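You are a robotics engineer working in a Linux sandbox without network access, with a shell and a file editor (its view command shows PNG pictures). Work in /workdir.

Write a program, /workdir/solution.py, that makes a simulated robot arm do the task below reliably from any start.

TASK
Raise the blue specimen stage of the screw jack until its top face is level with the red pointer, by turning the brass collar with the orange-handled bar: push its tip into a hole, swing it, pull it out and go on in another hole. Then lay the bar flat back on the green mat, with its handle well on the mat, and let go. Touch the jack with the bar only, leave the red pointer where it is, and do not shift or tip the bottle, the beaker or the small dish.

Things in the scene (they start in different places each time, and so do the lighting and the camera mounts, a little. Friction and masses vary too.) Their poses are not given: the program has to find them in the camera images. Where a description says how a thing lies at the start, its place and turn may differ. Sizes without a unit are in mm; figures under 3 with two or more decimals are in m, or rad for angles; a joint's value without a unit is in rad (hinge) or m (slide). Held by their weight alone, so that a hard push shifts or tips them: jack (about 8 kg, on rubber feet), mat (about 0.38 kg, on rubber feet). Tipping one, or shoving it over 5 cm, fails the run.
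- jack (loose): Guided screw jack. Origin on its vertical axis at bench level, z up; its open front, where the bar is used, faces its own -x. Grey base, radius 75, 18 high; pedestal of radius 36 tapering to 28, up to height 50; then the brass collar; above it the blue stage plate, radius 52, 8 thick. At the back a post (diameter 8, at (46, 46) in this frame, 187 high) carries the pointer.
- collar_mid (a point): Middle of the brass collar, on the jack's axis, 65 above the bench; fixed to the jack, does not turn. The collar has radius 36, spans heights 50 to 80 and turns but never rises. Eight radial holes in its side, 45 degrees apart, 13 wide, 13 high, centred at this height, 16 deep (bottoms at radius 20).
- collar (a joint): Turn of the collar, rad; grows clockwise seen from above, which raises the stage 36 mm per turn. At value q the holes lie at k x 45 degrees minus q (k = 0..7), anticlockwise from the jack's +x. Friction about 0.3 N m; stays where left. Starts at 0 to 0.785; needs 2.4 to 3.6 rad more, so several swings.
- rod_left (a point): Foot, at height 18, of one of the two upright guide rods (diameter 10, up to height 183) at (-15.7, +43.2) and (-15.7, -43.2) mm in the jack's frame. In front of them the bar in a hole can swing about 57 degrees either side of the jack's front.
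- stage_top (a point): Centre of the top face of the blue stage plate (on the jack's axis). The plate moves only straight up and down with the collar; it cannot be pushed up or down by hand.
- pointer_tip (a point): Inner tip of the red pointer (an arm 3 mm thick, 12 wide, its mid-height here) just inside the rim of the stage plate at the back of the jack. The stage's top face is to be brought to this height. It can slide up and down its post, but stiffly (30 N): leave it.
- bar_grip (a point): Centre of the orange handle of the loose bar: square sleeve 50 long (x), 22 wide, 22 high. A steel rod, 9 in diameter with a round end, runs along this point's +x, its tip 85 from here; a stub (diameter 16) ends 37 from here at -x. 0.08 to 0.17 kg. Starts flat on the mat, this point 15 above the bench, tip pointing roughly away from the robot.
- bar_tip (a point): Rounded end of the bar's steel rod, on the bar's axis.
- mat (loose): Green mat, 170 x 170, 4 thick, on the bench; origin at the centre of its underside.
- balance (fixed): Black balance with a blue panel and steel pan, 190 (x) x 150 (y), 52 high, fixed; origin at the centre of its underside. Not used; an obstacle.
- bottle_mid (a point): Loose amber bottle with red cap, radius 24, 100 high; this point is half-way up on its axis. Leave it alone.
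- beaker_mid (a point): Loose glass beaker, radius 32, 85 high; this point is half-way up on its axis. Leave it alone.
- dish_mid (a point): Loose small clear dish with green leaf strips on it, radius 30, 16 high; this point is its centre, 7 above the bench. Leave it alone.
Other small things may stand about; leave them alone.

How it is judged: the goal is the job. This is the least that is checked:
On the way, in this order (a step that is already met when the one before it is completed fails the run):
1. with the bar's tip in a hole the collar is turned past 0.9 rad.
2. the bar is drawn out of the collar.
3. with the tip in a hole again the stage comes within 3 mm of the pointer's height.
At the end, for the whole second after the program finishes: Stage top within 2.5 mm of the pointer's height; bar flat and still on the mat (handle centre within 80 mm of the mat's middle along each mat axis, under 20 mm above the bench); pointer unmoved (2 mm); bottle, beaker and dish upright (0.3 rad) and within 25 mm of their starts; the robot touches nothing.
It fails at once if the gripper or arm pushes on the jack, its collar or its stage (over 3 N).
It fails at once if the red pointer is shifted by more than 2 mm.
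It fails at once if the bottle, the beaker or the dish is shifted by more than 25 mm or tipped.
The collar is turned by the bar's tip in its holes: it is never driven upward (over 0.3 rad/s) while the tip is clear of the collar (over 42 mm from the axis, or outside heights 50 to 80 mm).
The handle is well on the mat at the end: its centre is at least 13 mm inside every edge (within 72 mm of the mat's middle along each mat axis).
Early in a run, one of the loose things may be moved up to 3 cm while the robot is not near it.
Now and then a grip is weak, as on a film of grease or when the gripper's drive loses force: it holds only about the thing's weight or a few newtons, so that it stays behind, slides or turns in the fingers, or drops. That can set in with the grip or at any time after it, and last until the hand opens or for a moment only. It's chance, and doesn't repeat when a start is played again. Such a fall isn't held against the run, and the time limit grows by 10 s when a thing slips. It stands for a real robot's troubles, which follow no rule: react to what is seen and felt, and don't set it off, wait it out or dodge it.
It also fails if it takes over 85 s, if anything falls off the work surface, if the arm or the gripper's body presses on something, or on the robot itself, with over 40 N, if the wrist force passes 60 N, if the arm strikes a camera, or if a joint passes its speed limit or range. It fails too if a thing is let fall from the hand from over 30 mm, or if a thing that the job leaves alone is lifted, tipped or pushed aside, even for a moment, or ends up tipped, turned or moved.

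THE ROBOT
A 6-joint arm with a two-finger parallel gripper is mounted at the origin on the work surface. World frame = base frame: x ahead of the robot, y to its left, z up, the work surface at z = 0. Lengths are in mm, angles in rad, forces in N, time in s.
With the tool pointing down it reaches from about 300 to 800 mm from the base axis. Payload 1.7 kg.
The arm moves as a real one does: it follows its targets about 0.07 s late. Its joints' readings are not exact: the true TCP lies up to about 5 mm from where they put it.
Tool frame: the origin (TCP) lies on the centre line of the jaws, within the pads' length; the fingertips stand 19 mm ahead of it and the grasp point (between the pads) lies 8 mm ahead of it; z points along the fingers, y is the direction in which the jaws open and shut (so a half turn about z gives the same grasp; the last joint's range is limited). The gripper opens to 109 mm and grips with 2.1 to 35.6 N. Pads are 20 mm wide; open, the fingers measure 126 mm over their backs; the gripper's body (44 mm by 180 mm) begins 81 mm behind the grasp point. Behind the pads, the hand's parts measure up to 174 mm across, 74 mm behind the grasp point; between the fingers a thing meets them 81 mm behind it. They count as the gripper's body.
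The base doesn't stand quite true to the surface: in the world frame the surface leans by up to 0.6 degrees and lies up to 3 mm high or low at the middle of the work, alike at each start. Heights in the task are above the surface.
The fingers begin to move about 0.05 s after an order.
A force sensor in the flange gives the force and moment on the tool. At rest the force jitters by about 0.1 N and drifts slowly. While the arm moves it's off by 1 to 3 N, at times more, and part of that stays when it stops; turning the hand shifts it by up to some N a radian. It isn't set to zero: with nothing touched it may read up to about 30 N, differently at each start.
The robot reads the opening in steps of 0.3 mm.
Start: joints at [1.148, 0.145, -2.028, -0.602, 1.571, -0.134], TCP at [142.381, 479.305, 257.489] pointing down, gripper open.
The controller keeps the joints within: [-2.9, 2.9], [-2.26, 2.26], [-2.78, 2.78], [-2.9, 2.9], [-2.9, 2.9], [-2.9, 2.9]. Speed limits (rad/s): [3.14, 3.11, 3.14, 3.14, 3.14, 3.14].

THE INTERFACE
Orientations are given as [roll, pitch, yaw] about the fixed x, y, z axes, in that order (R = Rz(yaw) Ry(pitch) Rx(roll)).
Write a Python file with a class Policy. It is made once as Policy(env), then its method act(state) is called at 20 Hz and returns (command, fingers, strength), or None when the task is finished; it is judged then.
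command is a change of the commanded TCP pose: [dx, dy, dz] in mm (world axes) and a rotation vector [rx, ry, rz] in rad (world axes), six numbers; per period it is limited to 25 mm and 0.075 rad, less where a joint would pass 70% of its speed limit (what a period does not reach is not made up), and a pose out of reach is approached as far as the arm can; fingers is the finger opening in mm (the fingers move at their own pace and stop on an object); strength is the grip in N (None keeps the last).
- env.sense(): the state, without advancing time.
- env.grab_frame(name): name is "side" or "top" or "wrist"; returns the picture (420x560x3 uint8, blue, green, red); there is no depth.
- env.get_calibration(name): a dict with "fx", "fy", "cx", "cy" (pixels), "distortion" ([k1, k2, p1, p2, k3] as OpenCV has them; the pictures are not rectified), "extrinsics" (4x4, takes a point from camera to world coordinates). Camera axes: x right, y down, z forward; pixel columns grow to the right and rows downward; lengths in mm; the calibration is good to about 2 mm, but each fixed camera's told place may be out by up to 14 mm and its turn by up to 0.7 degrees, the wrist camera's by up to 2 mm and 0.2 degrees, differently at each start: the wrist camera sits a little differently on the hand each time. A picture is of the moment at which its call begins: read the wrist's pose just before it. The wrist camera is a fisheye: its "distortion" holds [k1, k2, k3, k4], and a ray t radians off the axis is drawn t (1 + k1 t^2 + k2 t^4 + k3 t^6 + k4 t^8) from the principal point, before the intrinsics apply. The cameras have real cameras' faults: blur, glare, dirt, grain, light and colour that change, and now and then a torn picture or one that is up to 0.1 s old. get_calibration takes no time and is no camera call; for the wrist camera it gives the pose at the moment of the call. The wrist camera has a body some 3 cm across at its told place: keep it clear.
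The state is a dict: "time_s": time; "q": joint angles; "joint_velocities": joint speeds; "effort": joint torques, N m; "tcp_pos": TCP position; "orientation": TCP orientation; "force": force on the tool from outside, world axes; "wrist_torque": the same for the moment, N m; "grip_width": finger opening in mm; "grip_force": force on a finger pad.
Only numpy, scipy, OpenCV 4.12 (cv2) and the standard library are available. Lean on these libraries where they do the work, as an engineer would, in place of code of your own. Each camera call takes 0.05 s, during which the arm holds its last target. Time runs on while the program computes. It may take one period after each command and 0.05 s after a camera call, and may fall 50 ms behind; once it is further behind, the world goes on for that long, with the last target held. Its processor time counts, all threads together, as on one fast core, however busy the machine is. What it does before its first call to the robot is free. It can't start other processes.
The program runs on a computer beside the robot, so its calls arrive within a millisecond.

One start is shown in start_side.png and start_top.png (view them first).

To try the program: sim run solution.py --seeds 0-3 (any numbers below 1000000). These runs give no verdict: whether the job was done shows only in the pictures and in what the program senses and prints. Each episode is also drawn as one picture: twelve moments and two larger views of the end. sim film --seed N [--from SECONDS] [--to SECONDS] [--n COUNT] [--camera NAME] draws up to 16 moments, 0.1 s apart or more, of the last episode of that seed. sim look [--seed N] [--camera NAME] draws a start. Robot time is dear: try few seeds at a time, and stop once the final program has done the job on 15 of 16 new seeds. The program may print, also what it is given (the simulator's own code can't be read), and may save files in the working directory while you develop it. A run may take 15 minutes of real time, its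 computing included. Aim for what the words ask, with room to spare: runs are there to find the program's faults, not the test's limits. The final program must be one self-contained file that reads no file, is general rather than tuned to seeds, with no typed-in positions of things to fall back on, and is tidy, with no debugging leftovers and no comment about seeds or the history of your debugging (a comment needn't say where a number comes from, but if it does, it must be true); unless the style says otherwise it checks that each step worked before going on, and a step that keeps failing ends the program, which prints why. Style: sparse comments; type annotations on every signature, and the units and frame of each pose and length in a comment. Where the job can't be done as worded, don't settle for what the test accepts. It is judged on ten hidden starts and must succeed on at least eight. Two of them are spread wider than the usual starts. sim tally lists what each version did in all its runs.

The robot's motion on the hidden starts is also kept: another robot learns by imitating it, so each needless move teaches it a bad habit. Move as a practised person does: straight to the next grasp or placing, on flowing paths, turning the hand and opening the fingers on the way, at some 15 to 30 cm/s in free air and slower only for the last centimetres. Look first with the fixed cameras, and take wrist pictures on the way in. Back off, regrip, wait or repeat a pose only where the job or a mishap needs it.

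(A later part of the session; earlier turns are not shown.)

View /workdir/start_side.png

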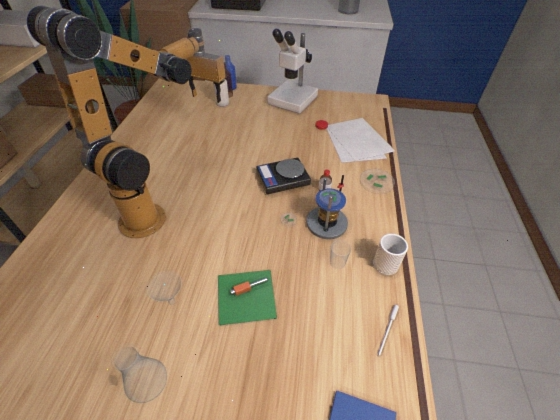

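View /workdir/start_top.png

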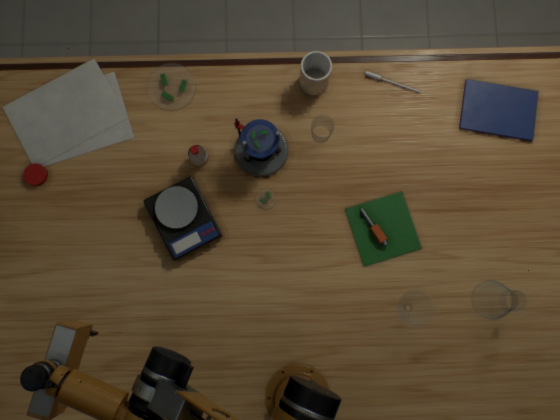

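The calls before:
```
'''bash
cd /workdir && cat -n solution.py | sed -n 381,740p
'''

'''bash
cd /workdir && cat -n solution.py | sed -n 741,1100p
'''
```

```text
   381	    s = np.arange(-reach - 2, reach + 2.1, 0.5)
   382	    colours = shot.colours(pixels[:, None] + s[:, None] * normals[:, None])
   383	    slope = np.gradient(np.log(colours + 6), axis=1)
   384	    strength = np.linalg.norm(slope, axis=2) / 1.7 if hue is None else -slope @ hue
   385	    peak = 4 + np.argmax((strength * np.exp(-0.5 * (s / (1.2 * reach)) ** 2))[:, 4:-4], 1)
   386	    rows = np.arange(len(pixels))
   387	    window = colours[rows[:, None], peak[:, None] + np.arange(-4, 5)]
   388	    change = np.clip((np.diff(window, axis=1) * (window[:, -1:] - window[:, :1])).sum(2), 0, None) ** 2 + 1e-9
   389	    strength = strength[rows, peak]
   390	    clear = shot.in_view(pixels) & (strength > 0.012)
   391	    if clear.any():
   392	        clear &= strength > 0.3 * np.percentile(strength[clear], 75)
   393	    return s[peak] + change @ np.arange(-1.75, 2, 0.5) / change.sum(1), clear
   394	
   395	
   396	def fit_outline(shot: Shot, outline: Outline, guess: Array, spread: list[float], reaches: list[float]) -> Fit:
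   397	    """Robust fit of an object's outline to the picture's edges, with guess +- spread as the prior."""
   398	    pose, stiffness = guess.copy(), np.array(spread, float) ** -2
   399	    for reach in reaches:
   400	        axes = attitude(pose)
   401	        hinges = np.array([axes[:, 0], heading(pose[5] + np.pi / 2), UP])
   402	        edges = outline(pose, (shot.eye - pose[:3]) @ axes)
   403	        rows, offsets, names, in_view = [np.zeros((0, len(pose)))], [np.zeros(0)], [], {}
   404	        for name, edge in edges.items():
   405	            if not len(edge.points):
   406	                continue
   407	            arm = edge.points @ axes.T
   408	            pixels, along, *nudged = shot.project(pose[:3] + np.stack([arm, arm + edge.tangents @ axes.T,
   409	                                                                       *(arm + np.eye(3)[:, None])]))
   410	            normals = (along - pixels)[:, ::-1] * [-1, 1]
   411	            normals /= np.linalg.norm(normals, axis=1, keepdims=True) + 1e-9
   412	            jacobian = np.zeros((len(arm), len(pose)))
   413	            jacobian[:, :3] = ((nudged - pixels) * normals).sum(2).T
   414	            jacobian[:, 3:6] = np.cross(arm, jacobian[:, :3]) @ hinges.T
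   415	            if edge.lift is not None:
   416	                jacobian[:, edge.lift] = jacobian[:, 2]
   417	            offset, clear = trace(shot, pixels, normals, edge.hue, reach)
   418	            rows.append(jacobian[clear])
   419	            offsets.append(offset[clear])
   420	            names += [name] * clear.sum()
   421	            in_view[name] = shot.in_view(pixels).sum()
   422	        jacobian, offset = np.vstack(rows), np.concatenate(offsets)
   423	        weight = np.ones(len(offset))
   424	        for _ in range(8):
   425	            weighted = jacobian.T * weight
   426	            step = np.linalg.solve(weighted @ jacobian + np.diag(stiffness), weighted @ offset + stiffness * (guess - pose))
   427	            residual = offset - jacobian @ step
   428	            weight = 1 / (1 + (residual / max(0.6, reach / 4)) ** 2)
   429	        pose = pose + step
   430	    met = [name for name, miss in zip(names, residual) if abs(miss) < 1.3]
   431	    hits = {name: met.count(name) for name in edges}
   432	    return Fit(pose, hits, {name: hits[name] / max(in_view.get(name, 0), 1) for name in edges})
   433	
   434	
   435	def hole_evidence(shot: Shot, jack: Array) -> Array:
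   436	    """For each whole degree of bearing modulo 45, how much the collar's side looks like holes there."""
   437	    axes = attitude(jack)
   438	    eye = (shot.eye - jack[:3]) @ axes + COLLAR_Z * UP
   439	    bearing, z = np.meshgrid(np.radians(np.arange(360.0)), np.arange(53.0, 78.0))
   440	    normals = heading(bearing)
   441	    points = 35.8 * normals + z[..., None] * UP
   442	    sight = (eye - points)[..., :2]
   443	    facing = (sight * normals[..., :2]).sum(-1) / np.linalg.norm(sight, axis=-1)
   444	    pixels = shot.project((points - COLLAR_Z * UP) @ axes.T + jack[:3])
   445	    seen = (facing > 0.4) & shot.in_view(pixels)
   446	    cover = [(x, y, r + 1.5, bottom, top) for x, y, r, bottom, top in UPRIGHTS] + [(0, 0, 53.5, jack[6] - 9, jack[6])]
   447	    seen[seen] = ~hidden(points[seen], eye, cover)
   448	    band, colour = np.abs(z - COLLAR_Z) < 6.5, np.log(shot.colours(pixels) + 6)
   449	    light, blue = colour @ LIGHT, colour @ BLUE
   450	    if seen.any():
   451	        seen &= np.average(blue, 0, band) < 0.55 * np.median(blue[seen])  # brass, not the bar's rod
   452	    if (seen & band).sum() < 200:
   453	        return np.zeros(45)
   454	    flanks = seen & (np.abs(z - COLLAR_Z) > 8.5)
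   455	    total, count = gaussian_filter1d([(light * flanks).sum(0), flanks.sum(0) * 1.0], 5, mode="wrap")
   456	    odd = np.minimum(np.abs(light - (total + 0.05 * np.median(light[seen])) / (count + 0.05)), 0.25)
   457	    weight = (seen & band) * (facing - 0.35)
   458	    folded = ((odd - np.average(odd, weights=weight)) * weight).sum(0).reshape(8, 45).sum(0)
   459	    apart = np.abs(wrap(np.arange(45)[:, None] - np.arange(45), 45))
   460	    return np.clip((11.5 - apart) / 3, 0, 1) @ folded
   461	
   462	
   463	def swing_start(hole: float, needed: float) -> float:
   464	    """Bearing of the hole to use next, given any hole's bearing and the clockwise turn to go."""
   465	    start = SWING_START - (SWING_START - hole) % HOLE_PITCH
   466	    return start - HOLE_PITCH * (needed <= start - HOLE_PITCH - SWING_END)
   467	
   468	
   469	def swing_end(start: float, needed: float) -> float:
   470	    """Bearing to drive that hole to; a swing that cannot finish leaves the last one a fair length."""
   471	    room = start - SWING_END
   472	    return start - (min(needed, room + 0.03) if needed <= room + 0.14 else min(room, needed - 0.6))
   473	
   474	
   475	def agree(readings: Array, within: float) -> bool:
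   476	    """Whether at least two readings (rows) lie within a distance of their median."""
   477	    return np.sort(np.linalg.norm(readings - np.median(readings, 0), axis=1))[1] < within
   478	
   479	
   480	def inside_mat(pose: Array, mat: Array) -> float:
   481	    """How far (mm) a pose lies inside the mat's nearest edge."""
   482	    return 85 - np.abs((pose[:3] - mat[:3]) @ turn(mat[5]))[:2].max()
   483	
   484	
   485	def beyond(value: Array, dead: float) -> Array:
   486	    return value - np.clip(value, -dead, dead)
   487	
   488	
   489	# ---------------------------------------------------------------- behaviour
   490	
   491	class Policy:
   492	    def __init__(self, env: Any) -> None:
   493	        self.env = env
   494	        self.state: dict[str, Any] = {}
   495	        self.forces: list[Array] = []
   496	        self.steps = self.run()
   497	        self.hand = self.sent = np.zeros(5)  # hand pose: wanted, and last commanded
   498	        self.velocity = np.zeros(5)  # of the hand pose, scaled by METRIC, mm/s
   499	        self.fingers, self.strength = OPEN, GRIP
   500	        self.mat, self.bar, self.jack = np.zeros(6), np.zeros(6), np.zeros(8)  # object poses
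   501	        self.tilt = WORK_TILT  # hand tilt at which the held bar is level
   502	        self.held = np.zeros(6)  # bar's pose with the hand at the origin, at yaw 0 and at self.tilt
   503	        self.holding = self.backwards = False  # the bar is in the hand; its tip points back
   504	        self.square = False  # it was taken flat off the mat, tip ahead
   505	        self.watching = False  # a weak grip or a jam counts as a slip
   506	        self.done = False  # the stage was seen to be level
   507	        self.touched = False  # the stage was felt to meet the pointer
   508	        self.free_force = np.zeros(3)  # the force reading when the bar was gripped
   509	        self.weak = 0  # periods in a row with a bad grip
   510	        self.holes = np.zeros(45)  # evidence for holes at each degree of bearing, modulo 45
   511	        self.needed = 0.0  # collar turn to go, rad
   512	        self.engaged: float | None = None  # bearing of the hole the tip is in
   513	        self.lift = 0.0  # felt height of the holes above the seen one, mm
   514	
   515	    def act(self, state: dict[str, Any]) -> tuple[Array, float, float] | None:
   516	        self.state = state
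   517	        self.forces = self.forces[-3:] + [np.asarray(state["force"])]
   518	        try:
   519	            next(self.steps)
   520	        except StopIteration:
   521	            return None
   522	        except Failure as why:
   523	            print(f"Stopped: {why}")
   524	            return None
   525	        return self.command(), self.fingers, self.strength
   526	
   527	    def run(self) -> Steps:
   528	        yield from self.survey()
   529	        for _ in range(10):
   530	            try:
   531	                if not self.holding:
   532	                    if self.done and (yield from self.rests_on_mat()):
   533	                        return
   534	                    yield from self.pick_up()
   535	                if self.square and not self.done:
   536	                    yield from self.level_stage()
   537	                yield from self.lay_down(askew=not self.square)
   538	            except Slip as why:
   539	                print(f"{self.state['time_s']:.1f} s: {why}")
   540	                yield from self.recover(regrip=isinstance(why, Miss))
   541	        raise Failure("the bar keeps slipping")
   542	
   543	    # ---- motion
   544	
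   545	    def command(self) -> Array:
   546	        """The step towards the wanted hand pose, kept within what the controller takes in one period."""
   547	        step = reachable(self.hand) - self.sent
   548	        joints = solve_arm(self.sent + step)[0] - solve_arm(self.sent)[0]
   549	        goal = self.sent + step / max(1, np.abs(joints).max() / 0.095, np.linalg.norm(step[:3]) / 22,
   550	                                      np.linalg.norm(step[3:]) / 0.072)
   551	        old, new = tool_axes(self.sent), tool_axes(goal)
   552	        shift = goal[:3] - self.sent[:3] - GRASP_AHEAD * (new - old)[:, 2]
   553	        self.sent = goal
   554	        return np.r_[shift, Rotation.from_matrix(new @ old.T).as_rotvec()]
   555	
   556	    def measured(self) -> Array:
   557	        """Hand pose by the joint readings."""
   558	        _, pitch, yaw = self.state["orientation"]
   559	        pose = np.r_[self.state["tcp_pos"], self.sent[3] + wrap(yaw - self.sent[3]), -pitch]
   560	        pose[:3] += GRASP_AHEAD * tool_axes(pose)[:, 2]
   561	        return pose
   562	
   563	    def gripping_firmly(self) -> bool:
   564	        return self.state["grip_force"] > 0.6 * GRIP and -3 < self.state["grip_width"] - 2 * HANDLE_HALF < 7
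   565	
   566	    def tick(self, count: int = 1) -> Steps:
   567	        for _ in range(count):
   568	            yield
   569	            self.weak = 0 if self.gripping_firmly() else self.weak + 1
   570	            if self.holding and (self.state["grip_width"] < 4 or self.watching and self.weak >= 2):
   571	                raise Slip(f"the grip is {self.state['grip_force']:.0f} N at {self.state['grip_width']:.0f} mm")
   572	            if self.watching and np.linalg.norm(self.forces[-1] - self.free_force) > 35:
   573	                raise Slip("the bar has jammed")
   574	
   575	    def move(self, path: list[Array], speed: float = FAST, blend: float = 30.0, leave: float = 0.0,
   576	             onward: float = FAST, stop: Callable[[], bool] = lambda: False) -> Steps:
   577	        """Steer through hand poses, rounding corners by blend (mm); return False if stop cut that short.
   578	
   579	        Comes to rest at the last pose, or hands over leave (mm) before it, at no more than onward (mm/s).
   580	        """
   581	        path = list(path)
   582	        while not stop():
   583	            offset = (path[0] - self.hand) * METRIC
   584	            distance = np.linalg.norm(offset)
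   585	            if len(path) > 1 and distance < blend:
   586	                path.pop(0)
   587	                continue
   588	            if len(path) == 1 and distance <= max(leave, 0.05):
   589	                self.velocity *= leave > 0
   590	                return True
   591	            legs = np.diff(path, axis=0) * METRIC
   592	            to_go = distance + np.linalg.norm(legs, axis=1).sum()
   593	            limit = min(speed, np.sqrt((leave > 0) * onward**2 + ACCEL * max(to_go - leave, 0)), to_go / DT)
   594	            if len(legs):
   595	                bend = np.linalg.norm(legs[0] / (np.linalg.norm(legs[0]) + 1e-9) - offset / distance)
   596	                limit = min(limit, np.sqrt(ACCEL * (blend / (bend + 1e-3) + distance - blend)))
   597	            change = offset / distance * limit - self.velocity
   598	            self.velocity += change / max(1, np.linalg.norm(change) / (ACCEL * DT))
   599	            self.hand = self.hand + self.velocity * DT / METRIC
   600	            yield from self.tick()
   601	        self.velocity *= 0
   602	        return False
   603	
   604	    def brake(self) -> Steps:
   605	        while (speed := np.linalg.norm(self.velocity)) > 1:
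   606	            self.velocity *= max(0, 1 - 2 * ACCEL * DT / speed)
   607	            self.hand = self.hand + self.velocity * DT / METRIC
   608	            yield
   609	
   610	    def descend(self, goal: Array, speed: float, limit: float) -> Steps:
   611	        """Move to goal unless the upward force grows by limit (N), then ease off; return the height left (mm)."""
   612	        rest = np.mean(self.forces, 0)[2]
   613	        if (yield from self.move([goal], speed, stop=lambda: self.forces[-1][2] - rest > limit)):
   614	            yield from self.tick(2)
   615	        else:
   616	            self.hand = self.hand + np.r_[speed * 2 * DT * UP, 0, 0]
   617	        for _ in range(8):
   618	            if self.forces[-1][2] - rest < limit:
   619	                break
   620	            self.hand = self.hand + np.r_[0.6 * UP, 0, 0]
   621	            yield from self.tick()
   622	        return self.hand[2] - goal[2]
   623	
   624	    def at_height(self, pose: Array, height: float) -> Array:
   625	        """The hand pose with its grasp point height (mm) above the bench."""
   626	        return np.r_[pose[:2], self.mat[2] - 4 + height, pose[3:]]
   627	
   628	    def around_jack(self, bearing: float, radius: float, height: float, tilt: float) -> Array:
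   629	        """Hand pose facing the jack, its grasp point radius (mm) from the axis and height (mm) above the foot."""
   630	        yaw = self.jack[5] + bearing
   631	        return np.r_[self.jack[:3] - radius * heading(yaw) + (height - COLLAR_Z) * UP, yaw, tilt]
   632	
   633	    def polar(self, pose: Array) -> tuple[float, float]:
   634	        """Bearing and distance (mm) of a pose from the jack's axis."""
   635	        dx, dy = self.jack[:2] - pose[:2]
   636	        return wrap(np.arctan2(dy, dx) - self.jack[5]), np.hypot(dx, dy)
   637	
   638	    def tip_at(self, bearing: float, radius: float, aside: float = 0.0) -> Array:
   639	        """Hand pose that has the bar point at the axis, its tip radius (mm) from it and aside (mm) to the left."""
   640	        yaw = self.jack[5] + bearing
   641	        tip = self.jack[:3] + turn(yaw) @ [-radius, aside, self.lift]
   642	        in_tool = (self.held[:3] + attitude(self.held) @ TIP) @ tool_axes(np.r_[0, 0, 0, 0, self.tilt])
   643	        return within_reach(lambda tilt: np.r_[tip - tool_axes(np.r_[tip, yaw, tilt]) @ in_tool, yaw, tilt], self.tilt)
   644	
   645	    def past_jack(self, goal: Array) -> list[Array]:
   646	        """Waypoints to goal, by a high one if the straight way crosses close by the jack or the robot's base."""
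   647	        here, there, jack = (np.arctan2(p[1], p[0]) for p in (self.hand, goal, self.jack))
   648	        if (here - jack) * (there - jack) >= 0 or np.linalg.norm((goal - self.hand)[:2]) < 250:
   649	            return [goal]
   650	        middle = self.hand + (goal - self.hand) * (jack - here) / (there - here)
   651	        if np.hypot(*middle[:2]) > 400 and self.polar(middle)[1] > 150 and self.hand[2] < 200:
   652	            return [goal]
   653	        middle[:3] = max(np.hypot(*middle[:2]), 410) * heading(jack)
   654	        return [self.at_height(middle, 255), goal]
   655	
   656	    # ---- seeing
   657	
   658	    def shoot(self, camera: str = "wrist") -> Shot:
   659	        self.state = self.env.sense()
   660	        calibration = self.env.get_calibration(camera)
   661	        return Shot(self.env.grab_frame(camera), calibration, camera == "wrist")
   662	
   663	    def survey(self) -> Steps:
   664	        """Find the mat, the bar and the jack from above, anywhere in the arm's reach."""
   665	        self.hand = self.sent = self.measured()
   666	        for _ in range(5):
   667	            shot = self.shoot("top")
   668	            mat = find_mat(shot, np.array([400.0, 0, 4]), 650)
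   669	            bars = [] if mat is None else find_handles(shot, mat[:3] + HANDLE_HALF * UP, 120, 1)
   670	            jack = find_jack(shot, np.array([550, 0, COLLAR_Z, 0, 0, 0, STAGE_Z, POINTER_Z]), 380)
   671	            if bars and jack is not None:
   672	                self.mat, self.bar, self.jack = mat, bars[0], jack
   673	                self.bar[5] = max(self.bar[5], wrap(self.bar[5] + np.pi),  # the tip starts roughly away from the robot
   674	                                  key=lambda yaw: rod_contrast(shot, self.bar[:3], yaw) + 0.1 * np.cos(yaw))
   675	                return
   676	            yield from self.tick(3)
   677	        raise Failure("the top camera does not show the mat, the bar and the jack")
   678	
   679	    def see_mat(self, shot: Shot, shift: Array) -> Array:
   680	        """The mat's pose by this picture, expected shift (mm) from where it was; the old pose if it is not seen."""
   681	        guess = self.mat + np.r_[shift[:2], 0, 0, 0, 0]
   682	        fit = fit_outline(shot, mat_outline, guess, [20, 20, 8, 0.006, 0.006, 0.1], [40, 16, 6, 2.5])
   683	        return fit.pose * [1, 1, 1, 0, 0, 1] if fit.hits["mat"] >= 35 and fit.share["mat"] > 0.5 else self.mat
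   684	
   685	    def see_bar(self, half: float, lost: bool = False) -> bool:
   686	        """Update the loose bar's pose, and the mat's if it lies there, looking within half (mm) of the last one."""
   687	        shot, found = self.shoot(), []
   688	        for guess in find_handles(shot, self.bar[:3], half, 4 if lost else 1):
   689	            mat, spread = self.mat, [6, 6, 8, 0.01, 0.03, 0.2]
   690	            if inside_mat(guess, mat) > -45:
   691	                mat = self.see_mat(shot, (guess - self.bar) * (not lost))
   692	            if inside_mat(guess, mat) > 0:
   693	                guess[2], spread = mat[2] + HANDLE_HALF, [6, 6, 0.05, 0.005, 0.002, 0.2]
   694	            for flip in (0, np.pi) if lost else (0,):
   695	                guess[5] = self.bar[5] + wrap(guess[5] - self.bar[5], np.pi) + flip
   696	                fit = fit_outline(shot, bar_outline, guess, spread, [9, 4, 2.5])
   697	                if fit.hits["handle"] >= (27 if fit.hits["rod"] + fit.hits["tip"] >= 8 else 40):
   698	                    score = sum(fit.hits.values()) + (60 * rod_contrast(shot, fit.pose[:3], fit.pose[5]) if lost else 0)
   699	                    found.append((score, fit.pose, mat))
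   700	        if found:
   701	            _, self.bar, self.mat = max(found, key=lambda entry: entry[0])
   702	            self.bar[2] = max(self.bar[2], self.mat[2] + HANDLE_HALF - 4)
   703	        return bool(found)
   704	
   705	    def search_bar(self) -> Steps:
   706	        """Look for the bar from higher up, around where it was last known."""
   707	        spot = self.bar.copy()
   708	        yield from self.move([self.at_height(self.hand, 230)], leave=40)
   709	        for ahead, aside in [(0, 0), (-110, 0), (0, 150), (0, -150), (110, 0)]:
   710	            yaw = np.clip(self.hand[3], -1.0, 1.0)
   711	            self.bar = np.r_[spot[:2] + (turn(yaw) @ [ahead, aside, 0])[:2], self.mat[2] + HANDLE_HALF, 0, 0, yaw]
   712	            view = self.bar[:3] - 60 * heading(yaw)
   713	            view[:2] *= max(1, 370 / np.hypot(*view[:2]))
   714	            yield from self.move([self.at_height(np.r_[view, yaw, 0.15], 230)])
   715	            yield from self.tick(2)
   716	            if self.see_bar(180, lost=True):
   717	                return
   718	        raise Failure("the bar is nowhere in sight")
   719	
   720	    def see_held_bar(self, shot: Shot) -> Array | None:
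   721	        """The bar's pose in the hand, like self.held, or None unless it still sits much as it was gripped."""
   722	        hand = self.measured()
   723	        frame = tool_axes(hand) @ tool_axes(np.r_[0, 0, 0, 0, self.tilt]).T
   724	        offset = np.r_[0, self.tilt - hand[4], hand[3]]
   725	        guess = np.r_[hand[:3] + frame @ self.held[:3], offset]
   726	        play = 0.004 + 0.05 * max(self.state["grip_width"] - 2 * HANDLE_HALF, 0)  # yaw between the pads
   727	        fit = fit_outline(shot, held_outline, guess, [2, 2, 0.3, 0.002, 0.04, play], [11, 5, 2.5])
   728	        held = np.r_[(fit.pose[:3] - hand[:3]) @ frame, fit.pose[3:] - offset]
   729	        seen = fit.share["handle"] > 0.35 and fit.hits["rod"] + fit.hits["tip"] >= 11
   730	        if not seen or abs(held[0] + GRIP_AT) > 7 or abs(held[4]) > 0.095:
   731	            return None
   732	        return np.r_[held[:2], self.held[2], 0, 0, held[5]]  # small changes of pitch do not show from above
   733	
   734	    def check_hold(self) -> Steps:
   735	        """Return a picture and the bar's pose in the hand; stop for another try if the first one fails."""
   736	        for _ in range(3):
   737	            shot = self.shoot()
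   738	            if (held := self.see_held_bar(shot)) is not None:
   739	                return shot, held
   740	            yield from self.brake()
```

```text
   741	            yield from self.tick(2)
   742	        raise Slip("the bar has moved in the fingers")
   743	
   744	    # ---- taking and laying the bar
   745	
   746	    def grasp_pose(self, yaw: float, tilt: float, back: float) -> Array:
   747	        """Hand pose on the loose bar's handle, fingertips just off the ground, or back (mm) up the tool axis."""
   748	        height = 4.5 + 11 * np.cos(tilt) + 10 * abs(np.sin(tilt)) - HANDLE_HALF
   749	        pose = np.r_[self.bar[:3] + GRIP_AT * heading(yaw) + height * UP, yaw, tilt]
   750	        pose[:3] -= back * tool_axes(pose)[:, 2]
   751	        return pose
   752	
   753	    def choose_grasp(self) -> tuple[float, float]:
   754	        """The hand's yaw less the bar's (whole or half turns) and its tilt."""
   755	        tilts = [0.0, 0.1, 0.2, 0.3, 0.45, -0.2]  # upright, the gripper's body passes over the glassware
   756	        if inside_mat(self.bar, self.mat) > 0:  # tilted, the camera sees the collar under the stage
   757	            front = [self.around_jack(bearing, TIP_OUT + TIP[0] - GRIP_AT, 70, WORK_TILT) for bearing in (-0.4, 0, 0.4)]
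   758	            tilts.insert(0, max(min(reachable(pose, 5)[4] for pose in front), 0.0))
   759	        azimuth = np.arctan2(self.bar[1], self.bar[0])
   760	        for flip in (0, np.pi):
   761	            relative = wrap(self.bar[5] + flip - azimuth)
   762	            for tilt in tilts:
   763	                poses = [self.grasp_pose(azimuth + relative, tilt, back) for back in (0, 40, 80, 125)]
   764	                if abs(relative) < 2.4 and all(solve_arm(p)[1] >= 0 and jack_clearance(p, self.jack) > 8 for p in poses):
   765	                    return azimuth + relative - self.bar[5], tilt
   766	        raise Failure("the bar lies where the hand cannot get at it")
   767	
   768	    def reach_for_bar(self) -> Steps:
   769	        """Come down around the handle, taking pictures on the way; return whether they agreed on its place."""
   770	        flip, self.tilt = self.choose_grasp()
   771	        self.fingers = OPEN
   772	        if inside_mat(self.bar, self.mat) < 0:  # among other things: come from straight above
   773	            self.fingers, above = NARROW, self.grasp_pose(self.bar[5] + flip, self.tilt, 120)
   774	            yield from self.move([np.r_[above[:2], self.hand[2], above[3:]]], leave=25, onward=150)
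   775	        if np.linalg.norm(self.hand[:3] - self.bar[:3]) < 90:
   776	            stations = [(60, 120, 100), (45, 100, 90)]  # mm up the tool axis; mm/s on the way and there
   777	        else:
   778	            stations = [(120, FAST, 200), (70, 200, 140), (35, 140, 100)]
   779	        seen = []
   780	        for count, (back, speed, onward) in enumerate(stations + [(45, 120, 0)] * 4, 1):
   781	            goal = self.grasp_pose(self.bar[5] + flip, self.tilt, back)
   782	            yield from self.move(self.past_jack(goal), speed, blend=80, leave=back / 5 * (onward > 0), onward=onward)
   783	            yield from self.tick(0 if onward else 2)
   784	            if self.see_bar(45 if seen else 72):
   785	                seen = seen[-2:] + [np.r_[self.bar, self.mat]]
   786	            if count >= len(stations) and len(seen) >= 2 and agree(np.array(seen)[:, :3], 2.0):
   787	                self.bar, self.mat = np.split(np.median(seen, 0), 2)
   788	                goal = self.grasp_pose(self.bar[5] + flip, self.tilt, 0)
   789	                yield from self.move([goal], 100, leave=12, onward=40)
   790	                if (yield from self.descend(goal, 40, 3.5)) > 4:
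   791	                    yield from self.descend(goal, 20, 3.5)
   792	                return True
   793	        return False
   794	
   795	    def pick_up(self) -> Steps:
   796	        for _ in range(3):
   797	            if (yield from self.reach_for_bar()):
   798	                break
   799	            yield from self.search_bar()
   800	        else:
   801	            raise Failure("the bar's place cannot be made out")
   802	        self.fingers, self.strength = 0.0, GRIP
   803	        for _ in range(16):
   804	            yield from self.tick()
   805	            if self.state["grip_force"] > 0.6 * GRIP:
   806	                break
   807	        yield from self.tick()
   808	        hand = self.measured()
   809	        self.backwards = abs(wrap(self.bar[5] - hand[3])) > np.pi / 2
   810	        self.square, self.lift = inside_mat(self.bar, self.mat) > 0 and not self.backwards, 0.0
   811	        self.held = np.r_[(self.bar[:3] - hand[:3]) @ turn(hand[3]) * [1, 0, 1], 0, 0, 0]
   812	        self.holding, self.watching, self.free_force = True, True, np.mean(self.forces, 0)
   813	        if not self.gripping_firmly():
   814	            raise Slip("the grip on the handle is not firm")
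   815	        if self.polar(self.bar[:3] + TIP[0] * heading(self.bar[5]))[1] < 60:  # in a hole or under the stage
   816	            yield from self.move([self.hand + np.r_[5 * UP - 30 * heading(self.bar[5]), 0, 0]], 60, leave=4)
   817	
   818	    def lay_down(self, askew: bool = False) -> Steps:
   819	        """Put the bar on the mat, let go and rise a little; an askew bar is let turn flat in the fingers."""
   820	        way = []
   821	        if inside_mat(self.hand, self.mat) > 25 and self.hand[2] < self.mat[2] + 110 and not self.backwards:
   822	            yaw = self.hand[3]
   823	            spot = self.hand[:3] - GRIP_AT * heading(yaw)
   824	        else:
   825	            if self.backwards:  # crosswise, so that it can be taken the right way round
   826	                azimuth = np.arctan2(self.mat[1], self.mat[0])
   827	                yaw = azimuth + np.copysign(np.pi / 2, self.hand[3] - azimuth)
   828	            else:
   829	                to_jack = np.arctan2(*(self.jack[:2] - self.mat[:2])[::-1])
   830	                yaw = np.clip(np.clip(self.hand[3], to_jack - 0.7, to_jack + 0.7), -1.0, 1.0)
   831	            spot, height = self.mat[:3] - 15 * heading(yaw), CARRY_Z + 55 * askew
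   832	            if self.hand[2] < self.mat[2] + height - 45:
   833	                way = [self.at_height(self.hand, height)]
   834	            way += self.past_jack(self.at_height(np.r_[spot + GRIP_AT * heading(yaw), yaw, self.tilt], height))
   835	        self.bar = np.r_[spot[:2], self.mat[2] + HANDLE_HALF, 0, 0, yaw]
   836	        goal = self.grasp_pose(yaw, self.tilt, 0)
   837	        if not askew:
   838	            goal[2] = self.bar[2] - self.held[2]
   839	        speed = 55 if askew else 30
   840	        yield from self.move(way + [goal], blend=45, leave=70 if askew else 14, onward=speed)
   841	        self.watching = False
   842	        if (height := (yield from self.descend(goal, speed, 3.5))) > 5:
   843	            self.strength = 5.0
   844	            yield from self.descend(goal - np.r_[0.5 * height * heading(yaw), 0, 0], 40, 10)
   845	        self.bar[5] += np.pi * self.backwards
   846	        self.holding, self.fingers, self.strength = False, OPEN, GRIP
   847	        for _ in range(12):
   848	            yield from self.tick()
   849	            if self.state["grip_width"] > 36:
   850	                break
   851	        yield from self.move([self.hand - np.r_[60 * tool_axes(self.hand)[:, 2], 0, 0]], 200)
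   852	
   853	    def rests_on_mat(self) -> Steps:
   854	        for _ in range(3):
   855	            yield from self.tick(2)
   856	            if self.see_bar(72):
   857	                break
   858	        else:
   859	            yield from self.search_bar()
   860	        return inside_mat(self.bar, self.mat) > 20
   861	
   862	    def recover(self, regrip: bool) -> Steps:
   863	        """After a slip: carry on if the bar is as it was, else put it down or find where it fell."""
   864	        self.watching = False
   865	        try:
   866	            yield from self.brake()
   867	            bearing, distance = self.polar(self.hand)
   868	            if self.square and distance < 135 and abs(self.hand[2] - self.jack[2]) < 30:  # out from under the stage
   869	                bearing = bearing if self.engaged is None else self.engaged
   870	                yield from self.move([self.tip_at(bearing, TIP_OUT + 28)], 80)
   871	            self.engaged = None
   872	            yield from self.tick()
   873	            if not regrip and self.square and self.gripping_firmly() and self.see_held_bar(self.shoot()) is not None:
   874	                self.watching = True
   875	            else:
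   876	                yield from self.lay_down(askew=True)
   877	        except Slip:
   878	            self.holding, self.engaged, self.fingers, self.strength = False, None, OPEN, GRIP
   879	            yield from self.brake()
   880	            if np.linalg.norm(self.hand[:3] - self.bar[:3]) > 90:
   881	                self.bar[:2] = self.hand[:2]
   882	                yield from self.search_bar()
   883	
   884	    # ---- turning the collar
   885	
   886	    def look_pose(self, bearing: float) -> Array:
   887	        return self.around_jack(bearing, LOOK_RADIUS, LOOK_Z, LOOK_TILT) + [0, 0, 0, LOOK_ASIDE, 0]
   888	
   889	    def look_bearing(self, start: Array, end: Array) -> float:
   890	        """Where, on the way from start to end, the hand can tilt enough to see the pointer."""
   891	        def detour(bearing: float) -> float:
   892	            pose = self.look_pose(bearing)
   893	            way = np.linalg.norm(pose[:2] - start[:2]) + np.linalg.norm(pose[:2] - end[:2])
   894	            return way + 10 * max(0, 12 - solve_arm(pose)[1])
   895	        return min(np.radians(np.arange(-100, 101, 5)), key=detour)
   896	
   897	    def stairway(self, look: float, hole: float, start: float = 0.0, end: float = 1.0) -> list[Array]:
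   898	        """Waypoints from the look pose at one bearing (0) down to just before the hole at another (1)."""
   899	        way = []
   900	        for u in np.linspace(start, end, int((abs(hole - look) / 0.25 + 2) * (end - start)) + 2)[1:]:
   901	            bearing = look + np.sin(u * np.pi / 2) * (hole - look)
   902	            height = max(LOOK_Z + u * (95 - LOOK_Z), np.interp(abs(bearing), [0.85, 1.0], [0, CARRY_Z]))
   903	            pose = self.around_jack(bearing, LOOK_RADIUS - 18 * u, height, LOOK_TILT + u * (self.tilt - LOOK_TILT))
   904	            way.append(reachable(pose + [0, 0, 0, LOOK_ASIDE * (1 - u), 0]))
   905	        return way
   906	
   907	    def look_at_jack(self, bound_for: Array) -> Steps:
   908	        """Measure the jack, its holes and the turn to go from a viewpoint on the way; return its bearing."""
   909	        bearing = self.look_bearing(self.hand, bound_for)
   910	        here, distance = self.polar(self.hand)
   911	        if distance < 160 and self.hand[2] < self.jack[2] + 40:
   912	            way = self.stairway(bearing, here)[::-1]
   913	        else:
   914	            way = [self.at_height(self.hand, CARRY_Z)] * int(self.hand[2] < self.mat[2] + CARRY_Z - 45)
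   915	        poses, unseen, self.holes = [], 0, np.zeros(45)
   916	        for attempt, (speed, leave) in enumerate([(FAST, 38), (150, 20), (110, 7)] + [(110, 0)] * 6):
   917	            other_view = [0, 0, 0, 0.2 * (attempt % 2), 0.05] if attempt > 4 else 0  # glare or dirt may be in the way
   918	            bearing += np.copysign(0.15, bearing) * (attempt > 4)
   919	            yield from self.move(way + [self.look_pose(bearing) + other_view], speed, blend=45, leave=leave, onward=170)
   920	            yield from self.tick(0 if leave else 2)
   921	            way, shot = [], self.shoot()
   922	            if unseen == attempt and self.see_held_bar(shot) is None:
   923	                unseen += 1
   924	                if unseen == 3:
   925	                    raise Slip("the bar has moved in the fingers")
   926	            guess = find_jack(shot, self.jack, 120)
   927	            if guess is None:
   928	                continue
   929	            fit = fit_outline(shot, jack_outline, guess, [15, 15, 10, 0.012, 0.012, 0.15, 4, 4], [9, 5, 2.5])
   930	            if fit.hits.get("stage", 0) < 25 or fit.hits["collar"] + fit.hits["pedestal"] < 12:
   931	                continue
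   932	            self.jack[:3] = fit.pose[:3]
   933	            if fit.hits["pointer"] >= 12 and fit.share["pointer"] > 0.55:
   934	                self.jack[5:] = fit.pose[5:]
   935	                poses.append(fit.pose)
   936	                self.holes += hole_evidence(shot, fit.pose)
   937	            gaps = np.array([pose[7] - pose[6] for pose in poses])
   938	            if attempt >= 2 and len(poses) >= 2 and agree(gaps[:, None], 0.5):
   939	                self.jack[5:] = np.median(poses, 0)[5:]
   940	                self.needed = (np.median(gaps) - LEAST_GAP) / LEAD
   941	                return bearing
   942	        raise Failure("the stage and the pointer cannot be made out")
   943	
   944	    def see_collar(self, shot: Shot, reaches: list[float]) -> Array | None:
   945	        """Add to what is known of the holes; return the collar's middle as this picture has it."""
   946	        fit = fit_outline(shot, jack_outline, self.jack, [8, 8, 4, 0.008, 0.008, 0.02, 0.3, 0.3], reaches)
   947	        if fit.hits["collar"] + fit.hits["pedestal"] < 12 or sum(fit.hits.values()) < 40:
   948	            return None
   949	        self.holes += hole_evidence(shot, fit.pose)
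   950	        return fit.pose[:3]
   951	
   952	    def next_hole(self) -> float:
   953	        return swing_start(np.radians(self.holes.argmax()), self.needed)
   954	
   955	    def take_aim(self, bearing: float) -> Steps:
   956	        """At rest before a hole: check the bar, refine the jack's place and return the hole's bearing."""
   957	        yield from self.tick(2)
   958	        shot, self.held = yield from self.check_hold()
   959	        if (middle := self.see_collar(shot, [10, 5, 2.5])) is not None:
   960	            self.jack[:3] = middle
   961	        hole = bearing + wrap(np.radians(self.holes.argmax()) - bearing, HOLE_PITCH)
   962	        if abs(hole) > BEARING_LIMIT:
   963	            hole -= np.copysign(HOLE_PITCH, hole)
   964	        if abs(hole - bearing) > 0.06:
   965	            yield from self.move(self.arc(bearing, hole))
   966	            yield from self.tick(2)
   967	        return hole
   968	
   969	    def arc(self, start: float, end: float) -> list[Array]:
   970	        """Waypoints that take the tip round the collar, to just before the hole at bearing end."""
   971	        between = np.linspace(start, end, int(abs(end - start) / 0.25) + 2)[1:-1]
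   972	        return [self.tip_at(bearing, TIP_OUT + 3) for bearing in between] + [self.tip_at(end, TIP_OUT)]
   973	
   974	    def insert(self, bearing: float) -> Steps:
   975	        """Push the tip in, giving way to side forces and feeling along the collar if need be; return its bearing."""
   976	        rest, aside, speed, radius = np.mean(self.forces, 0), 0.0, 0.0, TIP_OUT
   977	        blocked, surface, sweep = 0, 0.0, 0.0
   978	        offset = self.hand - self.tip_at(bearing, radius)
   979	        for count in range(1, 90):
   980	            force = (self.forces[-1] - rest) @ turn(self.jack[5] + bearing)
   981	            give = np.clip(0.07 * beyond(force[1:], 1.5), -0.4, 0.4)
   982	            aside, self.lift = aside + give[0], np.clip(self.lift + give[1], -8, 8)
   983	            speed = min(speed + 12, 40 * np.clip(1 + beyond(force[0], 1.5) / 5, -0.3, 1))
   984	            radius = max(radius - speed * DT, TIP_IN)
   985	            blocked += force[0] < -3 and radius > TIP_IN + 5
   986	            if blocked == 8 and not sweep:
   987	                surface, sweep = radius, -np.copysign(0.4, force[1] if abs(force[1]) > 1 else bearing)
   988	            if sweep and radius > surface - 2 and force[0] < -3:
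   989	                sweep = -np.copysign(sweep, bearing) if abs(bearing) > BEARING_LIMIT else sweep
   990	                bearing += sweep * DT
   991	            self.hand, self.engaged = self.tip_at(bearing, radius, aside) + offset * (1 - ease(count / 4)), bearing
   992	            yield from self.tick()
   993	            if radius == TIP_IN or radius < TIP_IN + 3 and speed < 5:
   994	                return bearing - aside / 33 + 0.1 * np.sign(sweep)  # a sweep drops in at the hole's near side
   995	        raise Miss("the tip finds no hole")
   996	
   997	    def swing(self, start: float, end: float, last: bool) -> Steps:
   998	        """Drive the hole clockwise from start to end, or until the stage is felt to meet the pointer; draw out.
   999	
  1000	        Returns the bearing the hole was left at.
  1001	        """
  1002	        rest_force, rest_moment = np.mean(self.forces, 0), np.asarray(self.state["wrist_torque"])
  1003	        bearing, rate, radius, lag, loads = start, 0.0, TIP_IN, LAG, [0.0]
  1004	        offset = self.hand - self.tip_at(start, radius)
  1005	        while (to_go := bearing + lag - end) > 0.003:
  1006	            axes = turn(self.jack[5] + bearing)
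  1007	            force, moment = (self.forces[-1] - rest_force) @ axes, (self.state["wrist_torque"] - rest_moment) @ axes
  1008	            loads.append(-moment[0] - moment[2])  # N m; about 3 with the collar turning
  1009	            usual = np.median(loads[-9:-3]) if len(loads) > 9 else 0.0
  1010	            if last and to_go < 0.38 and min(loads[-9:]) > 0.8 * usual > 1 and loads[-1] > 1.12 * usual:
  1011	                end, self.touched = bearing + lag + 2 * rate * DT, True
  1012	                break
  1013	            rate = min(1.0, rate + 3 * DT, np.sqrt((1.0 if last else 5.0) * to_go), to_go / DT)
  1014	            bearing -= rate * DT
  1015	            lag = max(lag, LAG + PRY_LAG * (self.state["grip_width"] - 2 * HANDLE_HALF))
  1016	            give = np.clip(0.04 * beyond(force, 6), -0.3, 0.3)
  1017	            radius, self.lift = np.clip(radius - give[0], TIP_IN, TIP_IN + 4), self.lift + give[2]
  1018	            self.hand = self.tip_at(bearing, radius) + offset * (1 - ease(len(loads) / 7))
  1019	            self.engaged = min(bearing + LAG, start)
  1020	            yield from self.tick()
  1021	            end = max(end, lag - BEARING_LIMIT - 0.03)
  1022	        else:
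  1023	            yield from self.tick(2)
  1024	        free = self.engaged = end - lag + LAG
  1025	        yield from self.move([self.tip_at(free, TIP_IN + 3), self.tip_at(free, TIP_OUT + 3)], 80, blend=4, leave=6)
  1026	        yield from self.check_hold()
  1027	        self.engaged = None
  1028	        if max(loads) < 1:
  1029	            raise Miss("the swing met no load")
  1030	        return end
  1031	
  1032	    def turn_collar(self, look: float) -> Steps:
  1033	        """From the look pose, swing until the stage meets the pointer or the turn to go is used up."""
  1034	        for start, end in [(0, 0.35), (0.35, 0.7)]:
  1035	            yield from self.move(self.stairway(look, self.next_hole(), start, end), 220, blend=22, leave=15)
  1036	            self.see_collar(self.shoot(), [14, 6, 2.5])
  1037	        hole, swung = self.next_hole(), False
  1038	        way = self.stairway(look, hole, 0.7) + [self.tip_at(hole, TIP_OUT)]
  1039	        while True:
  1040	            yield from self.move(way, blend=22)
  1041	            aim = yield from self.take_aim(hole)
  1042	            start = yield from self.insert(aim)
  1043	            self.needed += swung * wrap(start - hole, HOLE_PITCH)
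  1044	            end = swing_end(start, self.needed)
  1045	            end = yield from self.swing(start, end, last=start - end > self.needed - 0.15)
  1046	            self.needed -= start - end
  1047	            self.jack[6] += (start - end) * LEAD
  1048	            if self.touched or self.needed < 0.15:
  1049	                return
  1050	            self.holes = 25 * np.cos(8 * (np.radians(np.arange(45)) - end))
  1051	            hole, swung = swing_start(end, self.needed), True
  1052	            way = self.arc(end, hole)
  1053	
  1054	    def level_stage(self) -> Steps:
  1055	        """Measure, turn the collar, and measure again on the way to the mat."""
  1056	        bound_for = self.around_jack(SWING_START / 2, 120, COLLAR_Z, 0)
  1057	        for _ in range(5):
  1058	            look = yield from self.look_at_jack(bound_for)
  1059	            if self.needed * LEAD + LEAST_GAP < LEVEL_GAP + 0.7 * self.touched:
  1060	                self.done = True
  1061	                return
  1062	            self.touched, bound_for = False, self.mat
  1063	            yield from self.turn_collar(look)
  1064	        raise Failure("the stage does not come level with the pointer")
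```

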